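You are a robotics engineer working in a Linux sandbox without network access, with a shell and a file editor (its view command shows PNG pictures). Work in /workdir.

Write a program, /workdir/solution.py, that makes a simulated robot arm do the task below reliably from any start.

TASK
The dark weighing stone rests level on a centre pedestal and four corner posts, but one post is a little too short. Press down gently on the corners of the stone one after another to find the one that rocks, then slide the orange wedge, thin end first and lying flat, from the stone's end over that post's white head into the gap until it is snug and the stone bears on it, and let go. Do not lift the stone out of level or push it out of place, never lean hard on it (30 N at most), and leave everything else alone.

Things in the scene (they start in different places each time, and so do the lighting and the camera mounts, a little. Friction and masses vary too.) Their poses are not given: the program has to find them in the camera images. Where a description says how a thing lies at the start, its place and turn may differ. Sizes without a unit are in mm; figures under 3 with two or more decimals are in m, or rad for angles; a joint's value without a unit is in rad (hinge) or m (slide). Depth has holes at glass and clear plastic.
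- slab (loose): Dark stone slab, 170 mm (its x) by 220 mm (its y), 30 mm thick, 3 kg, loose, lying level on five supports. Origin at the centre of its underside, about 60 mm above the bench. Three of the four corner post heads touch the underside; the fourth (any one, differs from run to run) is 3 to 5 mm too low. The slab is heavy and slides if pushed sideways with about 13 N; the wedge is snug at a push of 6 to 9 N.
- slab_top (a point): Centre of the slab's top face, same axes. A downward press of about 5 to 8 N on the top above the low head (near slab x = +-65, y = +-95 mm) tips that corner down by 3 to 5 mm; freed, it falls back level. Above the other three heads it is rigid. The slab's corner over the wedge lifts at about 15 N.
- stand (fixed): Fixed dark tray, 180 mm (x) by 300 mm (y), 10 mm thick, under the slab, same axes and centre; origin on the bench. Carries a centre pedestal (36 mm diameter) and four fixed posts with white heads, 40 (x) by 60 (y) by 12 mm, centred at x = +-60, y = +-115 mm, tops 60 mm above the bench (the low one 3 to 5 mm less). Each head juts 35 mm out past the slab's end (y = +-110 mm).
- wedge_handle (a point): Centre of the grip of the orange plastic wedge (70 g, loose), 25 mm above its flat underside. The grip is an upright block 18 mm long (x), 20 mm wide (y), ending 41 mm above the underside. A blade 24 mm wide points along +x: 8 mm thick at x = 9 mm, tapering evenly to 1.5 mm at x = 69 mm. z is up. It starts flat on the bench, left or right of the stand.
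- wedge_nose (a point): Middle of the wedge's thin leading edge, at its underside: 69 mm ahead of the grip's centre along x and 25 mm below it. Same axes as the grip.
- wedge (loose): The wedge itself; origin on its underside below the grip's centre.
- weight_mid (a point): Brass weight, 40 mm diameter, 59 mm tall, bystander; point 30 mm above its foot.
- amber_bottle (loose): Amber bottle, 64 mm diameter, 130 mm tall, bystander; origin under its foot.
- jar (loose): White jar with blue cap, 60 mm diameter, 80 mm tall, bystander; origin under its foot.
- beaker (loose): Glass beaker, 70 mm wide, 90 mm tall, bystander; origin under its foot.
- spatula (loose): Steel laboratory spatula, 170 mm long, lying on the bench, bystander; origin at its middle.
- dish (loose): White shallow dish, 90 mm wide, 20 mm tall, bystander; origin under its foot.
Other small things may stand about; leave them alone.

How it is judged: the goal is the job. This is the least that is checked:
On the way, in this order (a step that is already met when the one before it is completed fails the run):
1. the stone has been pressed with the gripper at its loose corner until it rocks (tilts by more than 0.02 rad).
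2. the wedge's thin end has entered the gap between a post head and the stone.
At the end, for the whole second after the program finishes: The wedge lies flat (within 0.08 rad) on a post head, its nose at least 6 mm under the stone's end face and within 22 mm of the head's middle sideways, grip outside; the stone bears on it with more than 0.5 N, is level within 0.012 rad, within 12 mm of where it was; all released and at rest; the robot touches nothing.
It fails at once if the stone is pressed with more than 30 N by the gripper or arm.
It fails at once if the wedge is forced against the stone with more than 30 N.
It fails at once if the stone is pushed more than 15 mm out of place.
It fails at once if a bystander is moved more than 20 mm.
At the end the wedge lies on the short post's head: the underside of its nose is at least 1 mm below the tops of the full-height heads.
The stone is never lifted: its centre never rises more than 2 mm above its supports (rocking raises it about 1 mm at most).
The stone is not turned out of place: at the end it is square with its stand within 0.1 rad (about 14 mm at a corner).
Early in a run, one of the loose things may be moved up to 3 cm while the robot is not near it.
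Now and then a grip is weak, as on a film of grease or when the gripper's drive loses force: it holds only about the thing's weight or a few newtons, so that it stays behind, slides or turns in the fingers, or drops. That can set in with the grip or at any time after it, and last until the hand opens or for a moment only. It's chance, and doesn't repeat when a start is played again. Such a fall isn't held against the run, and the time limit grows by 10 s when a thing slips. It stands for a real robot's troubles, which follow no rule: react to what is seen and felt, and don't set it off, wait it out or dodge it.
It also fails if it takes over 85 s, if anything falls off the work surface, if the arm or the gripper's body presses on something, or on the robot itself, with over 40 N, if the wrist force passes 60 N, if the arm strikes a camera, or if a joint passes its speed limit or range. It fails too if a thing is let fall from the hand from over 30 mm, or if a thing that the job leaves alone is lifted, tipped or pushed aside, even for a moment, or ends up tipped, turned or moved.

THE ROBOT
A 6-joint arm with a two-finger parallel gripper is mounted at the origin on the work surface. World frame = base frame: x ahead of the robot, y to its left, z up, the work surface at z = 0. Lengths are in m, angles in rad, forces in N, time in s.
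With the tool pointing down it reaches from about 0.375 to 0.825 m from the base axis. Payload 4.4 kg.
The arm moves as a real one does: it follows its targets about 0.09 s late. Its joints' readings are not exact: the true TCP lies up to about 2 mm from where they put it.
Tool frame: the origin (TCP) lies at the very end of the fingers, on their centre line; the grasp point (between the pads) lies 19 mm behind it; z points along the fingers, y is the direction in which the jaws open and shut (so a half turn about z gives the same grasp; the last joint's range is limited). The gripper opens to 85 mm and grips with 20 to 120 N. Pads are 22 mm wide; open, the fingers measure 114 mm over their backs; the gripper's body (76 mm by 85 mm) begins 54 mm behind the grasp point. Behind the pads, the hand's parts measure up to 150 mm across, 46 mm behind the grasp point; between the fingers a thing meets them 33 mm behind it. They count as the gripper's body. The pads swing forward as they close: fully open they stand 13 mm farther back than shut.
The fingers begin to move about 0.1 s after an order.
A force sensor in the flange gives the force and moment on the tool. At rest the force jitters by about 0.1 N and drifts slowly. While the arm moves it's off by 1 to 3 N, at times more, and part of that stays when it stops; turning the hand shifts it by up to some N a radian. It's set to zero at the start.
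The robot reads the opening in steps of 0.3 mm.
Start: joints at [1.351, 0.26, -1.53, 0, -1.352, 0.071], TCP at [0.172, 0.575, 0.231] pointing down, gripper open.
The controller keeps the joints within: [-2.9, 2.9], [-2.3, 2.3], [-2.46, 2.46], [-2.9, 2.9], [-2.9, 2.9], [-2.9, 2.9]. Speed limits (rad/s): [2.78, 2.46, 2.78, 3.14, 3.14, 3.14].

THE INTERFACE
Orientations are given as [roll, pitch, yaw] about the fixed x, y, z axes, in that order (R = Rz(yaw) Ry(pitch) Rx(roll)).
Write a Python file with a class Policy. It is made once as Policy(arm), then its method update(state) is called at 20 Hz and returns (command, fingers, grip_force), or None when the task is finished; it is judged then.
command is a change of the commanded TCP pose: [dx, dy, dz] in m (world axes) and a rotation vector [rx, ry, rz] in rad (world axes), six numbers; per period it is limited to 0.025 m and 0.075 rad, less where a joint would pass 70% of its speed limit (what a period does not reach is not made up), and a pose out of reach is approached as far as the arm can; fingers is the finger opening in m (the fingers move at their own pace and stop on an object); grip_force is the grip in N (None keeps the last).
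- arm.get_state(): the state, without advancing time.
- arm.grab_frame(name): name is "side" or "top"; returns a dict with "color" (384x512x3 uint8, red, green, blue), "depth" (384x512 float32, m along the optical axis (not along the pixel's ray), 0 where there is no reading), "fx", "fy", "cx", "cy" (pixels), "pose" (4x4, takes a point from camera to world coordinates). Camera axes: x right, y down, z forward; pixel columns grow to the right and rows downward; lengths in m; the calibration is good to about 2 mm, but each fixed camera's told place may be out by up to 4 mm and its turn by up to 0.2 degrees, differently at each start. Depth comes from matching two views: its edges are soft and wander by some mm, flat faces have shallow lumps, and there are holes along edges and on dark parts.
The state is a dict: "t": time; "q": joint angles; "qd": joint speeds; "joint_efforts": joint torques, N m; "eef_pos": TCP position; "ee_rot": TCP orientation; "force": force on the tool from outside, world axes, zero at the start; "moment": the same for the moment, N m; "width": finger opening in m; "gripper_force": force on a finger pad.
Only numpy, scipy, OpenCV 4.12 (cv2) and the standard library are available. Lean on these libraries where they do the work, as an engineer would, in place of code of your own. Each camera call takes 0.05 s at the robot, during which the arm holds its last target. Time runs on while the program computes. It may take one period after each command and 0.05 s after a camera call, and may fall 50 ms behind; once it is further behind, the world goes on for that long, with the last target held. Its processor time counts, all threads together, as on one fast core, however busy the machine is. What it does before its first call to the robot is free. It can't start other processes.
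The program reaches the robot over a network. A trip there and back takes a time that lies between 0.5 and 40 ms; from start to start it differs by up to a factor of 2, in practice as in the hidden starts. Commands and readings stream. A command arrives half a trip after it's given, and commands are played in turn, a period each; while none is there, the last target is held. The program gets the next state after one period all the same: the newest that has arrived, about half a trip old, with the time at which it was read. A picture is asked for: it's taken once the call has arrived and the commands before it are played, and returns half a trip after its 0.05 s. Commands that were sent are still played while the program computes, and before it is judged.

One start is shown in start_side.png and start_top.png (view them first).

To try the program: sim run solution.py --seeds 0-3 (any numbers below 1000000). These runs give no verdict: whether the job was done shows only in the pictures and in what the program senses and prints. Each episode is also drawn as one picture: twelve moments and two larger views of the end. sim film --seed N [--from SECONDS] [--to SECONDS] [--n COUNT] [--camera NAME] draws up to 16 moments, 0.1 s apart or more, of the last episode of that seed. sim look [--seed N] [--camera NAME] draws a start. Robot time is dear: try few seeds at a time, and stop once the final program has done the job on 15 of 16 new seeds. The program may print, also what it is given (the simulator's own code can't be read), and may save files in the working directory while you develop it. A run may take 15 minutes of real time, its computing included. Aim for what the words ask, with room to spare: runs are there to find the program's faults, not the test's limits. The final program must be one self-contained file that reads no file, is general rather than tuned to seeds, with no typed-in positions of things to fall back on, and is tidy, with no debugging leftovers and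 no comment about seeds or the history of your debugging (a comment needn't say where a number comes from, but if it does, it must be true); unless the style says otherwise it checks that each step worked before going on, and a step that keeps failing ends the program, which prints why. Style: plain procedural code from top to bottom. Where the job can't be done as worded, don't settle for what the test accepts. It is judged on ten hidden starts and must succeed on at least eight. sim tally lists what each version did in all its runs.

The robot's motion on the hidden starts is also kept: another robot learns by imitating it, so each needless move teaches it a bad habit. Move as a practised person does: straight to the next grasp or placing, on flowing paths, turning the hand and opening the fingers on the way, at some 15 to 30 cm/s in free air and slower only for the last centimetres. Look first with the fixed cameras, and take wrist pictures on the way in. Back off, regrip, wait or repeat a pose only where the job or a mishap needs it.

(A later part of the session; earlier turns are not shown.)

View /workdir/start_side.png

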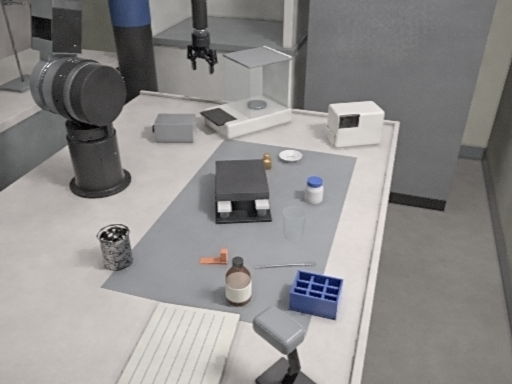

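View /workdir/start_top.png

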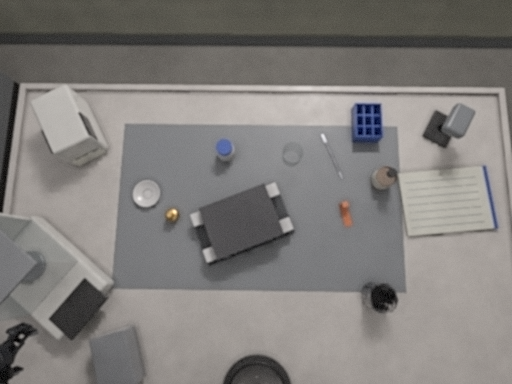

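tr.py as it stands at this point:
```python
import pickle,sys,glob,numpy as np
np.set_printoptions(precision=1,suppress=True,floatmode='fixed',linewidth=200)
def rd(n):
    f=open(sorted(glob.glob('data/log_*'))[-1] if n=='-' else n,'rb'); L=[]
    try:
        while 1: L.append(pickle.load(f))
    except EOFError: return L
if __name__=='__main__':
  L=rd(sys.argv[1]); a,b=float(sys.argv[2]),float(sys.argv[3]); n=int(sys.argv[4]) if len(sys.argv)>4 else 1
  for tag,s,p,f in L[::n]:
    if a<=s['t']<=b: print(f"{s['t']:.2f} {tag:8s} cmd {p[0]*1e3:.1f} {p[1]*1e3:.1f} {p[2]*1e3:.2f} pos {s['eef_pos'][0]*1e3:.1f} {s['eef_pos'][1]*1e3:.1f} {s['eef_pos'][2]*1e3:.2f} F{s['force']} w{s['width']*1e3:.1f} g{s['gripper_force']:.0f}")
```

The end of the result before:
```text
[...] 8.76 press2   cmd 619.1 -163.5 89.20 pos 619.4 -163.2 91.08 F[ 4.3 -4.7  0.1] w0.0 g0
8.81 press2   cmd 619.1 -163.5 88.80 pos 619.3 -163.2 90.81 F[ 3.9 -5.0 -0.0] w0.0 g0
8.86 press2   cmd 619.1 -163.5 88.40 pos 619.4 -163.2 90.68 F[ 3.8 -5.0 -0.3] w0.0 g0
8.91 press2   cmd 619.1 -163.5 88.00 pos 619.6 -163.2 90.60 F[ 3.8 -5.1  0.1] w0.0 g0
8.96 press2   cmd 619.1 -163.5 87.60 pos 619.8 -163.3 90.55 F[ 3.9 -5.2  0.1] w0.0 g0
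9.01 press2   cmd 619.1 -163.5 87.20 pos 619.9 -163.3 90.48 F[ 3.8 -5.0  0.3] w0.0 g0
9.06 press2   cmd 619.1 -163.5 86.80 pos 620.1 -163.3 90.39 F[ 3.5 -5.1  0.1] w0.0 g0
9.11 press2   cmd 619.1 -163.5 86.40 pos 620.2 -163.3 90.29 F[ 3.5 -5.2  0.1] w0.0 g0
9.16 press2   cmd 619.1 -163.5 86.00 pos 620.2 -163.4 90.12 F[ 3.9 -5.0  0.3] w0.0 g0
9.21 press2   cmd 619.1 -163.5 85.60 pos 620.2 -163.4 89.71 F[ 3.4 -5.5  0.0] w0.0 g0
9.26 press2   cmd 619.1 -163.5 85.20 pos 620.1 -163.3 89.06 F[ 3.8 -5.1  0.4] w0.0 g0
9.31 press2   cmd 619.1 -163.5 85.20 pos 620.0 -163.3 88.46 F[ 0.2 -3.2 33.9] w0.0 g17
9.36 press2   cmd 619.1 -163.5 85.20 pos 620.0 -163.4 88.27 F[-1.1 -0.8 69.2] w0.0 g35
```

```bash
cd /workdir; cat > kin.py <<'E'
from tr import *
from scipy.optimize import least_squares
L=rd(sorted(glob.glob('data/log_*'))[0])
Q=np.array([s['q'] for _,s,_,_ in L]); P=np.array([s['eef_pos'] for _,s,_,_ in L])
from scipy.spatial.transform import Rotation as Ro
Z=Ro.from_euler('xyz',[s['ee_rot'] for _,s,_,_ in L]).as_matrix()[:,:,2]
def fk(p,q,z):
    a=q[:,1]; b=q[:,1]-q[:,2]
    r=p[0]+p[2]*np.sin(a)+p[3]*np.sin(b)+p[6]*np.cos(b); h=p[1]+p[2]*np.cos(a)+p[3]*np.cos(b)-p[6]*np.sin(b)
    c,s=np.cos(q[:,0]),np.sin(q[:,0])
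    return np.c_[r*c-p[5]*s,r*s+p[5]*c,h]+p[4]*z
f=least_squares(lambda p:(fk(p,Q,Z)-P).ravel(),[0,.4,.4,.4,.4,0,0]); PK=f.x
def ik(pose):
    def r(x):
        q=np.array([[*x,0,0,0]]); return (fk(PK,q,np.array([[0,0,-1.]]))[0]-pose[:3])
    x=least_squares(r,[np.arctan2(pose[1],pose[0]),.3,-1.8]).x
    return np.array([*x,0,-(np.pi-(x[1]-x[2])),x[0]-pose[3]])
if __name__=='__main__':
    np.set_printoptions(precision=4); print(PK,abs(f.fun).max()); np.set_printoptions(precision=1)
    C=np.array([ik(p) for _,_,p,_ in L])
    for i in range(2,len(L)):
        s=L[i][1]
        if 2.7<s['t']<7.2 or s['t']>7.9: print(f"{s['t']:.2f}",'vc',(C[i-1]-C[i-2])[[1,2,4]]*2e4,'err',(C[i-2]-s['q'])[[1,2,4]]*1e3,'qd',s['qd'][[1,2,4]]*1e3,'dq',(s['q']-L[i-1][1]['q'])[[1,2,4]]*2e4,'tau',s['joint_efforts'][[1,2,4]],s['force'][2].round(1))
E
python3 kin.py
```

```text
[ 0.0000  0.3451  0.3758  0.5142  0.3652 -0.0427  0.0000] 9.48459085781117e-06
2.71 vc [321.5 -35.2 356.7] err [24.4  8.5 13.7] qd [370.4  48.1 314.4] dq [373.1  83.4 293.7] tau [-3.1 32.4  7.5] -0.5
2.76 vc [254.5 -61.1 315.6] err [22.3  6.0 15.0] qd [354.9  -4.4 331.4] dq [363.5  14.5 329.5] tau [-27.5  29.8   7.1] -1.7
2.81 vc [193.2 -64.2 257.5] err [18.2  3.0 14.6] qd [313.8   0.2 307.5] dq [335.9  -0.3 323.6] tau [-57.8  13.6   6.6] -0.9
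2.86 vc [137.5 -54.3 191.8] err [13.4 -0.3 13.0] qd [260.8   1.1 272.2] dq [288.7   0.4 291.3] tau [-73.4   1.2   6.4] -0.3
2.91 vc [ 85.8 -37.2 123.0] err [ 8.8 -2.5 10.4] qd [197.1 -20.4 208.8] dq [230.2 -10.2 243.5] tau [-85.2  -1.8   5.9] -0.7
2.96 vc [ 38.9 -17.4  56.3] err [ 4.9 -2.8  7.8] qd [131.0 -38.5 140.0] dq [164.7 -30.6 174.5] tau [-91.2   2.4   5.8] -0.0
3.01 vc [13.8 -6.3 20.2] err [ 1.9 -1.7  5.4] qd [ 64.4 -35.9  78.6] dq [ 98.3 -39.5 105.2] tau [-87.5   8.7   6.0] -0.5
3.06 vc [13.9 -6.3 20.2] err [ 0.7 -0.4  3.6] qd [ 14.5 -30.2  38.5] dq [ 36.8 -32.3  54.6] tau [-69.7  12.3   6.4] -0.4
3.11 vc [13.9 -6.3 20.2] err [1.4 0.2 3.0] qd [-0.3 -4.6 32.2] dq [  0.9 -17.1  33.0] tau [-59.7  11.4   6.5] -0.3
3.16 vc [13.9 -6.3 20.2] err [ 2.1 -0.0  2.6] qd [-1.0 -2.4 25.9] dq [ 0.1 -2.5 27.7] tau [-54.3   9.3   6.5] -0.5
3.21 vc [11.2 -5.0 16.1] err [ 2.8 -0.4  2.4] qd [ 0.4 -1.2 23.7] dq [-0.1  0.1 24.9] tau [-47.5   8.6   6.5] -0.3
3.26 vc [11.2 -5.0 16.1] err [ 3.3 -0.6  2.2] qd [-0.9  0.6 20.9] dq [ 0.2 -0.4 20.4] tau [-40.0   7.8   6.5] 0.1
3.31 vc [11.2 -4.9 16.1] err [ 3.9 -0.8  2.1] qd [-1.1  2.1 18.4] dq [-0.2  0.1 18.4] tau [-31.4   6.7   6.5] -0.2
3.36 vc [11.2 -4.9 16.1] err [ 4.4 -1.1  2.0] qd [ 2.9  1.1 15.6] dq [ 0.2 -0.0 18.2] tau [-21.7   5.4   6.5] -0.2
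3.41 vc [11.2 -4.9 16.1] err [ 5.0 -1.3  1.9] qd [ 0.8  2.0 14.7] dq [-0.1  0.2 16.8] tau [-11.1   3.9   6.5] 0.0
3.46 vc [11.2 -4.9 16.1] err [ 5.5 -1.6  1.9] qd [ 5.5  2.6 16.0] dq [ 0.9 -0.0 17.5] tau [-1.6  2.0  6.5] 0.3
3.51 vc [11.3 -4.9 16.1] err [ 5.7 -1.8  1.8] qd [12.5 -1.8 19.5] dq [ 7.3  0.1 16.9] tau [ 1.4 -0.0  6.5] -0.1
3.56 vc [11.3 -4.9 16.1] err [ 5.4 -2.0  1.8] qd [22.5 -9.6 18.3] dq [17.9 -2.5 17.1] tau [0.1 0.4 6.5] 0.2
3.61 vc [11.3 -4.8 16.1] err [ 4.6 -1.5  1.7] qd [ 30.4 -18.1  13.4] dq [ 26.7 -13.1  16.7] tau [-3.9  3.5  6.5] -0.8
3.66 vc [11.3 -4.8 16.1] err [ 3.6 -1.0  1.8] qd [ 30.0 -17.2  17.4] dq [ 31.9 -16.5  15.7] tau [-9.2  6.0  6.5] -0.5
3.71 vc [11.3 -4.8 16.1] err [ 2.5 -0.5  1.8] qd [ 30.7 -11.1  16.1] dq [ 33.3 -14.5  16.1] tau [-14.1   7.3   6.5] -0.2
3.76 vc [11.3 -4.8 16.1] err [ 1.5 -0.2  1.7] qd [24.5 -4.7 15.9] dq [30.6 -9.7 16.6] tau [-17.8   7.5   6.5] -0.1
3.81 vc [11.4 -4.8 16.1] err [ 0.8 -0.2  1.7] qd [22.3 -3.2 16.7] dq [26.1 -4.5 16.5] tau [-19.5   6.8   6.5] -0.5
3.86 vc [11.4 -4.8 16.1] err [ 0.4 -0.4  1.7] qd [15.7  0.9 14.5] dq [19.6 -1.5 16.2] tau [-19.5   6.0   6.5] -0.0
3.91 vc [11.4 -4.7 16.1] err [ 0.3 -0.6  1.8] qd [10.6  1.5  5.2] dq [13.5 -0.5 13.9] tau [-17.9   5.2   6.9] 4.2
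3.96 vc [11.4 -4.7 16.1] err [ 0.4 -0.8  2.4] qd [ 4.9 -1.8  7.2] dq [ 8.6 -0.5  4.6] tau [-14.6   4.3   7.8] 6.0
4.01 vc [11.4 -4.7 16.1] err [ 0.7 -1.0  2.9] qd [ 9.9 -2.9 12.3] dq [ 5.0 -2.4  6.2] tau [-11.1   4.4   8.5] 7.2
4.06 vc [11.4 -4.7 16.1] err [ 1.1 -1.0  3.2] qd [ 4.4 -3.6 20.0] dq [ 4.3 -4.7  9.6] tau [-8.5  4.9  8.9] 8.4
4.11 vc [11.5 -4.7 16.1] err [ 1.4 -0.9  3.3] qd [ 5.0 -3.9 22.3] dq [ 5.2 -5.6 15.4] tau [-7.2  5.2  8.8] 8.4
4.16 vc [11.5 -4.7 16.1] err [ 1.6 -0.9  3.3] qd [ 9.0 -5.4 23.0] dq [ 7.8 -5.7 15.3] tau [-6.9  5.2  8.9] 9.2
4.21 vc [11.5 -4.6 16.1] err [ 1.7 -0.8  3.4] qd [ 9.2 -6.2 12.7] dq [ 9.7 -4.8 13.4] tau [-7.3  5.2  9.1] 9.9
4.26 vc [0.0 0.0 0.0] err [ 1.7 -0.9  3.4] qd [11.7 -2.5 15.5] dq [10.6 -4.3 16.6] tau [-10.0   5.4   8.8] 9.2
4.31 vc [0.0 0.0 0.0] err [ 1.2 -0.7  3.0] qd [ 7.8 -2.9  1.0] dq [ 9.9 -3.2  8.9] tau [-13.4   5.6   8.7] 9.6
4.36 vc [0.0 0.0 0.0] err [ 0.9 -0.7  2.8] qd [ 4.1 -1.0  1.1] dq [ 6.4 -0.7  3.9] tau [-14.1   5.3   8.6] 9.8
4.41 vc [0.0 0.0 0.0] err [ 0.8 -0.7  2.7] qd [-2.0  0.9  2.6] dq [2.8 0.1 1.0] tau [-13.1   5.3   8.6] 10.0
4.46 vc [0.0 0.0 0.0] err [ 0.8 -0.7  2.7] qd [ 1.9 -1.1  3.9] dq [ 0.1 -0.2  0.2] tau [-12.6   5.3   8.7] 10.0
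4.51 vc [0.0 0.0 0.0] err [ 0.7 -0.7  2.7] qd [3.5 2.7 0.4] dq [ 0.4  0.0 -0.1] tau [-12.6   5.3   8.7] 9.8
4.56 vc [-25.7  11.7 -37.3] err [ 0.8 -0.7  2.7] qd [ 2.8  1.8 -2.2] dq [-0.6  0.0  0.2] tau [-18.3   6.5   8.1] 9.9
4.61 vc [ -60.2   39.9 -100.1] err [-0.5 -0.1  0.8] qd [ 0.6 -4.7  3.1] dq [0.1 0.0 0.1] tau [-38.1  12.2   5.2] 9.9
4.66 vc [ -72.0   99.7 -171.7] err [-3.5  1.9 -4.1] qd [ 0.4 -0.4 -1.6] dq [ 0.1 -0.1 -0.2] tau [-68.4  28.1  -1.4] 10.0
4.71 vc [ -23.9  207.6 -231.5] err [ -7.1   6.8 -11.9] qd [  0.2   3.3 -58.9] dq [ -0.3   1.9 -16.7] tau [-88.2  62.8  -9.1] 7.1
4.76 vc [  97.9  355.8 -257.9] err [ -8.1  15.6 -16.3] qd [   1.0   75.8 -220.0] dq [  -3.8   32.3 -144.1] tau [-66.1 101.7  -9.3] 3.8
4.81 vc [ 253.4  498.5 -245.1] err [ -3.3  26.1 -16.1] qd [   4.3  228.5 -291.7] dq [   1.3  144.9 -261.4] tau [ 11.1 133.8  -6.7] -2.2
4.86 vc [ 402.1  622.7 -220.5] err [  7.9  35.1 -15.0] qd [  69.5  410.1 -239.7] dq [  29.2  318.1 -266.7] tau [111.8 143.4  -5.9] -1.4
4.91 vc [ 531.8  730.3 -198.5] err [ 21.5  41.2 -14.8] qd [ 201.9  588.9 -214.0] dq [ 130.3  500.5 -225.3] tau [186.6 138.6  -6.4] 0.2
4.96 vc [ 625.3  805.5 -180.2] err [ 33.8  44.7 -14.3] qd [ 371.4  730.5 -202.2] dq [ 285.8  661.1 -208.2] tau [218.4 126.2  -6.4] 1.3
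5.01 vc [ 649.8  813.2 -163.4] err [ 42.1  45.9 -13.8] qd [ 542.5  826.4 -179.0] dq [ 459.0  781.6 -190.7] tau [199.3 108.1  -6.5] 1.2
5.06 vc [ 655.7  824.9 -169.2] err [ 44.1  44.1 -13.3] qd [ 667.0  864.6 -168.6] dq [ 610.4  849.1 -173.7] tau [141.2  90.3  -6.7] 0.1
5.11 vc [ 637.9  791.9 -154.0] err [ 41.2  42.0 -13.3] qd [ 745.4  862.5 -164.2] dq [ 714.0  867.7 -167.7] tau [68.6 77.2 -6.8] -0.5
5.16 vc [ 570.7  689.4 -118.6] err [ 35.1  39.2 -13.1] qd [ 761.5  827.2 -147.0] dq [ 758.4  848.1 -159.1] tau [-7.2 62.9 -6.6] -1.8
5.21 vc [499.9 575.3 -75.4] err [ 26.4  34.1 -12.2] qd [ 717.7  748.4 -120.0] dq [ 745.0  790.9 -135.6] tau [-75.4  46.8  -6.5] -0.6
5.26 vc [421.8 444.9 -23.1] err [ 17.4  28.0 -11.0] qd [635.3 636.4 -80.7] dq [680.8 696.0 -99.2] tau [-124.0   33.0   -6.3] 0.5
5.31 vc [327.9 291.2  36.7] err [ 9.3 21.7 -9.5] qd [526.1 504.4 -28.7] dq [583.2 571.9 -53.6] tau [-153.8   21.6   -6.2] -1.3
5.36 vc [210.0 125.0  85.0] err [ 2.4 14.9 -7.4] qd [407.1 348.9  -2.5] dq [467.3 427.6  -6.4] tau [-173.1   11.1   -4.9] 0.5
5.41 vc [99.7 14.8 84.9] err [-4.2  7.7 -3.1] qd [274.9 186.3  -2.5] dq [340.6 268.6  -0.5] tau [-196.4    7.5   -1.8] -1.3
5.46 vc [ 34.8 -10.3  45.0] err [-9.3  2.8  1.2] qd [129.6  43.7  -2.3] dq [202.1 113.0   0.0] tau [-203.2   17.8    1.8] -0.4
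5.51 vc [11.1 -6.0 17.2] err [-10.5   1.6   3.4] qd [-3.1 -1.2  2.0] dq [59.5 14.0 -0.2] tau [-167.7   25.8    4.8] 27.1
5.56 vc [11.2 -6.0 17.2] err [-9.1  1.5  4.3] qd [-42.0   0.2  -0.9] dq [-17.6  -4.9  -0.2] tau [-135.5   23.6    6.8] -0.8
5.61 vc [11.2 -6.0 17.1] err [-6.3  1.2  5.0] qd [-50.2  -1.4  28.2] dq [-44.5   0.6   3.3] tau [-116.6   22.8    7.8] -0.5
5.66 vc [11.2 -5.9 17.1] err [-3.3  0.9  3.7] qd [-48.6  -0.4  41.0] dq [-49.2   0.3  43.6] tau [-103.2   23.0    6.2] -0.2
5.71 vc [ 9.0 -4.7 13.7] err [-0.5  0.6  3.0] qd [-35.6  -3.2  22.1] dq [-43.9   0.2  30.2] tau [-92.6  23.2   6.4] 0.2
5.76 vc [ 9.0 -4.7 13.7] err [1.5 0.3 2.7] qd [-22.9  -0.1  20.0] dq [-30.8   0.1  19.5] tau [-87.1  23.4   6.5] 0.0
5.81 vc [ 9.0 -4.7 13.7] err [2.6 0.1 2.5] qd [-2.3  2.4 16.2] dq [-14.4  -0.2  18.8] tau [-86.4  23.3   6.5] -0.0
5.86 vc [ 9.0 -4.7 13.7] err [ 3.1 -0.1  2.3] qd [-0.3  0.6 15.5] dq [-0.7 -0.3 17.7] tau [-83.0  22.9   6.5] -0.4
5.91 vc [ 9.0 -4.7 13.7] err [ 3.6 -0.3  2.1] qd [-1.2 -1.3 16.2] dq [-0.1 -0.1 16.8] tau [-75.2  22.4   6.5] -0.2
5.96 vc [ 9.0 -4.6 13.7] err [ 4.0 -0.6  2.0] qd [-1.4  2.4 20.2] dq [ 0.1  0.4 16.4] tau [-66.6  21.6   6.5] -0.4
6.01 vc [ 9.1 -4.6 13.7] err [ 4.5 -0.8  1.9] qd [ 0.3 -2.7 14.4] dq [-0.2 -0.3 15.4] tau [-57.3  20.5   6.5] -0.0
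6.06 vc [ 9.1 -4.6 13.7] err [ 4.9 -1.0  1.8] qd [ 1.3  1.1 17.2] dq [-0.2  0.1 15.3] tau [-47.2  19.3   6.5] -0.3
6.11 vc [ 9.1 -4.6 13.7] err [ 5.4 -1.3  1.7] qd [-0.4  0.8 14.2] dq [ 0.5  0.1 15.2] tau [-36.5  17.8   6.5] -0.2
6.16 vc [ 9.1 -4.6 13.7] err [ 5.8 -1.5  1.7] qd [ 0.7  1.3 17.0] dq [-0.2 -0.1 14.4] tau [-25.6  16.1   6.5] -0.1
6.21 vc [ 9.1 -4.6 13.7] err [ 6.0 -1.7  1.6] qd [13.0 -1.3 14.5] dq [ 5.4 -0.3 14.8] tau [-21.6  14.2   6.5] -0.1
6.26 vc [ 9.1 -4.5 13.7] err [ 5.7 -2.0  1.6] qd [22.3 -0.5 14.6] dq [15.8  0.2 14.1] tau [-22.3  12.1   6.5] -0.0
6.31 vc [ 9.1 -4.5 13.7] err [ 4.9 -2.2  1.6] qd [28.4 -1.2 12.9] dq [25.0  0.3 14.3] tau [-26.2   9.7   6.5] -0.2
6.36 vc [ 9.2 -4.5 13.7] err [ 3.8 -2.4  1.6] qd [31.0  0.2 14.5] dq [31.0 -0.1 14.2] tau [-31.6   7.1   6.5] -0.1
6.41 vc [ 9.2 -4.5 13.7] err [ 2.6 -2.6  1.6] qd [32.0 -1.6 15.4] dq [32.5 -0.2 13.7] tau [-36.8   4.3   6.5] -0.1
6.46 vc [ 9.2 -4.5 13.7] err [ 1.6 -2.9  1.5] qd [28.5 -0.6 12.6] dq [30.3 -0.0 14.0] tau [-40.8   1.2   6.5] -0.3
6.51 vc [ 9.2 -4.5 13.7] err [ 0.7 -2.8  1.5] qd [ 18.5 -13.8  13.0] dq [25.5 -5.1 14.4] tau [-42.6   2.3   6.5] 0.0
6.56 vc [ 9.2 -4.4 13.6] err [ 0.3 -2.4  1.4] qd [ 4.8  1.7 14.1] dq [ 17.7 -13.1  15.0] tau [-42.6   4.8   6.2] 21.3
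6.61 vc [0.0 0.0 0.0] err [ 0.7 -2.5  1.9] qd [1.8 2.3 2.8] dq [ 2.2 -2.2  5.1] tau [-33.5   0.8   7.1] 40.3
6.66 vc [0.0 0.0 0.0] err [ 0.7 -2.5  1.9] qd [ 1.6 -1.6 -0.8] dq [-0.1  0.2 -0.2] tau [-34.1   0.8   7.4] 40.9
6.71 vc [0.0 0.0 0.0] err [ 0.7 -2.5  1.9] qd [ 0.8  3.5 -0.4] dq [-0.1 -0.2  0.1] tau [-34.6   0.8   7.5] 40.7
6.76 vc [0.0 0.0 0.0] err [ 0.7 -2.5  1.9] qd [-2.8 -2.4 -3.6] dq [ 0.4 -0.2  0.0] tau [-34.7   0.8   7.5] 41.0
6.81 vc [0.0 0.0 0.0] err [ 0.7 -2.5  1.9] qd [-0.5 -0.2  1.4] dq [-0.3  0.5 -0.2] tau [-34.8   0.8   7.5] 40.8
6.86 vc [0.0 0.0 0.0] err [ 0.7 -2.5  1.9] qd [ 4.3  2.3 -0.7] dq [ 0.3 -0.1  0.3] tau [-34.8   0.8   7.6] 40.8
6.91 vc [-21.3  10.0 -31.3] err [ 0.7 -2.5  1.9] qd [ 3.9 -2.1 -0.1] dq [ 0.1 -0.1 -0.3] tau [-39.5   1.9   7.1] 40.8
6.96 vc [-57.6  25.0 -82.7] err [-0.4 -2.0  0.3] qd [ 0.3 -3.0  1.4] dq [-0.2 -0.1 -0.0] tau [-57.6   5.8   4.7] 40.8
7.01 vc [-100.1   35.7 -135.8] err [-3.3 -0.8 -3.8] qd [ 0.5 -0.8 -1.6] dq [0.0 0.1 0.4] tau [-92.9  13.1  -0.7] 40.8
7.06 vc [-137.9   30.8 -168.7] err [ -7.9   1.2 -10.6] qd [-15.4  -5.3 -15.0] dq [-7.8 -3.6 -0.7] tau [-129.7   21.4   -8.5] 14.6
7.11 vc [-158.4    6.1 -164.5] err [-13.1   2.8 -13.8] qd [ -50.7    0.5 -167.4] dq [ -33.6   -1.8 -103.7] tau [-161.8   26.6   -7.7] 0.4
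7.16 vc [-155.9  -27.9 -128.0] err [-17.3   3.1 -13.2] qd [-103.1   -0.4 -181.4] dq [ -75.6   -0.5 -177.4] tau [-181.4   26.8   -7.0] 0.9
7.91 vc [ 97.9 -29.6 127.6] err [14.3  3.2  8.1] qd [113.9   1.5 141.8] dq [ 95.9  -0.1 105.1] tau [15.9 36.9  7.2] 1.4
7.96 vc [ 68.0 -29.8  97.7] err [12.6  1.7  7.4] qd [142.2  -1.3 130.2] dq [130.5   0.1 141.8] tau [-4.9 32.5  6.4] 0.1
8.01 vc [ 31.1 -15.8  46.9] err [8.7 0.2 6.4] qd [149.9  -1.5 101.7] dq [146.8  -0.6 117.5] tau [-38.5  28.3   6.2] -0.2
8.06 vc [11.3 -6.0 17.3] err [ 3.4 -0.6  4.7] qd [124.3  -0.4  62.0] dq [137.1   0.1  81.0] tau [-70.8  26.2   6.1] -0.8
8.11 vc [11.3 -6.0 17.3] err [-1.3 -0.9  3.3] qd [86.1  0.9 32.7] dq [104.5  -0.4  44.9] tau [-87.9  24.8   6.3] -0.0
8.16 vc [11.3 -5.9 17.3] err [-3.7 -1.2  2.8] qd [39.5 -0.1 26.9] dq [60.7  0.2 28.0] tau [-87.4  23.0   6.5] -0.5
8.21 vc [11.3 -5.9 17.3] err [-4.1 -1.5  2.4] qd [ 2.1  1.9 19.9] dq [18.1 -0.1 24.0] tau [-75.3  20.9   6.5] -0.0
8.26 vc [ 9.1 -4.7 13.8] err [-3.5 -1.8  2.2] qd [ 0.3 -2.1 23.2] dq [-0.4  0.6 21.6] tau [-78.1  18.6   6.5] -0.0
8.31 vc [ 9.1 -4.7 13.8] err [-3.0 -2.0  2.0] qd [ 0.0 -3.8 16.7] dq [-0.3 -0.1 18.4] tau [-81.5  16.1   6.5] 0.1
8.36 vc [ 9.1 -4.7 13.8] err [-2.6 -2.3  1.8] qd [ 0.2 -2.2 18.4] dq [ 0.1  0.0 16.3] tau [-84.0  13.4   6.5] 0.2
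8.41 vc [ 9.1 -4.7 13.8] err [-2.1 -2.5  1.8] qd [-1.4 -0.7 15.8] dq [ 0.2 -0.1 15.7] tau [-85.7  10.5   6.5] 0.3
8.46 vc [ 9.1 -4.7 13.8] err [-1.7 -2.7  1.7] qd [-0.8 -0.7 13.8] dq [-0.4  0.1 15.1] tau [-86.5   7.3   6.5] 0.3
8.51 vc [ 9.2 -4.6 13.8] err [-1.2 -3.0  1.6] qd [ 0.4  2.6 12.7] dq [ 0.1 -0.0 15.3] tau [-86.6   3.9   6.5] 0.0
8.56 vc [ 9.2 -4.6 13.8] err [-0.7 -3.2  1.6] qd [-0.4  0.2 14.0] dq [-0.2  0.3 14.6] tau [-86.0   0.4   6.5] 0.2
8.61 vc [ 9.2 -4.6 13.8] err [-0.3 -3.0  1.5] qd [ -1.2 -14.4  12.6] dq [ 0.1 -8.9 14.8] tau [-84.6   2.4   6.5] -0.1
8.66 vc [ 9.2 -4.6 13.8] err [ 0.2 -2.3  1.5] qd [ -2.2 -21.5  13.6] dq [ -0.0 -17.9  14.1] tau [-82.5   5.2   6.5] -0.3
8.71 vc [ 9.2 -4.6 13.8] err [ 0.6 -1.5  1.5] qd [  1.2 -21.2  10.6] dq [  0.1 -21.1  13.9] tau [-79.6   7.6   6.5] 0.4
8.76 vc [ 9.2 -4.6 13.8] err [ 1.1 -0.9  1.5] qd [  0.9 -17.3  13.3] dq [  0.2 -17.6  13.9] tau [-76.0   8.7   6.5] 0.1
8.81 vc [ 9.2 -4.5 13.8] err [ 1.5 -0.5  1.5] qd [ 0.1 -5.8 16.5] dq [ -0.1 -11.7  13.8] tau [-71.7   8.8   6.5] -0.0
8.86 vc [ 9.2 -4.5 13.8] err [ 2.0 -0.4  1.5] qd [ 1.0 -4.2 13.6] dq [-0.4 -6.4 14.4] tau [-66.6   8.1   6.5] -0.3
8.91 vc [ 9.3 -4.5 13.8] err [ 2.5 -0.5  1.4] qd [ 0.4 -2.2 12.1] dq [ 0.1 -3.1 14.3] tau [-60.8   7.2   6.5] 0.1
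8.96 vc [ 9.3 -4.5 13.8] err [ 2.9 -0.6  1.4] qd [-1.8 -2.3 14.1] dq [ 0.2 -2.0 13.6] tau [-54.3   6.6   6.5] 0.1
9.01 vc [ 9.3 -4.5 13.8] err [ 3.4 -0.7  1.4] qd [ 1.8 -3.5 17.0] dq [ 0.1 -2.9 14.2] tau [-47.0   6.2   6.5] 0.3
9.06 vc [ 9.3 -4.5 13.8] err [ 3.9 -0.7  1.4] qd [-3.0 -4.5 12.4] dq [-0.1 -3.9 13.8] tau [-38.9   6.2   6.5] 0.1
9.11 vc [ 9.3 -4.4 13.7] err [ 4.3 -0.7  1.4] qd [-0.9 -3.5 13.2] dq [-0.2 -4.6 13.8] tau [-30.1   6.4   6.5] 0.1
9.16 vc [ 9.3 -4.4 13.7] err [ 4.7 -0.6  1.4] qd [ 3.1 -6.6 14.5] dq [ 1.3 -5.7 13.7] tau [-23.7   6.5   6.5] 0.3
9.21 vc [ 9.3 -4.4 13.7] err [ 4.8 -0.6  1.4] qd [ 9.8 -2.9 14.5] dq [ 8.9 -5.5 14.0] tau [-22.7   6.5   6.5] 0.0
9.26 vc [ 9.3 -4.4 13.7] err [ 4.4 -0.6  1.4] qd [21.3 -6.4 13.9] dq [17.1 -4.7 13.6] tau [-24.9   6.5   6.5] 0.4
9.31 vc [ 9.4 -4.4 13.7] err [ 3.9 -0.8  1.7] qd [15.4  6.9  1.7] dq [19.0  0.4  9.0] tau [-27.0   4.9   7.1] 33.9
9.36 vc [0.0 0.0 0.0] err [ 3.9 -1.2  2.4] qd [ 1.1 -1.8 -3.0] dq [ 9.3  4.3 -0.3] tau [-18.8   4.2   7.9] 69.2
```

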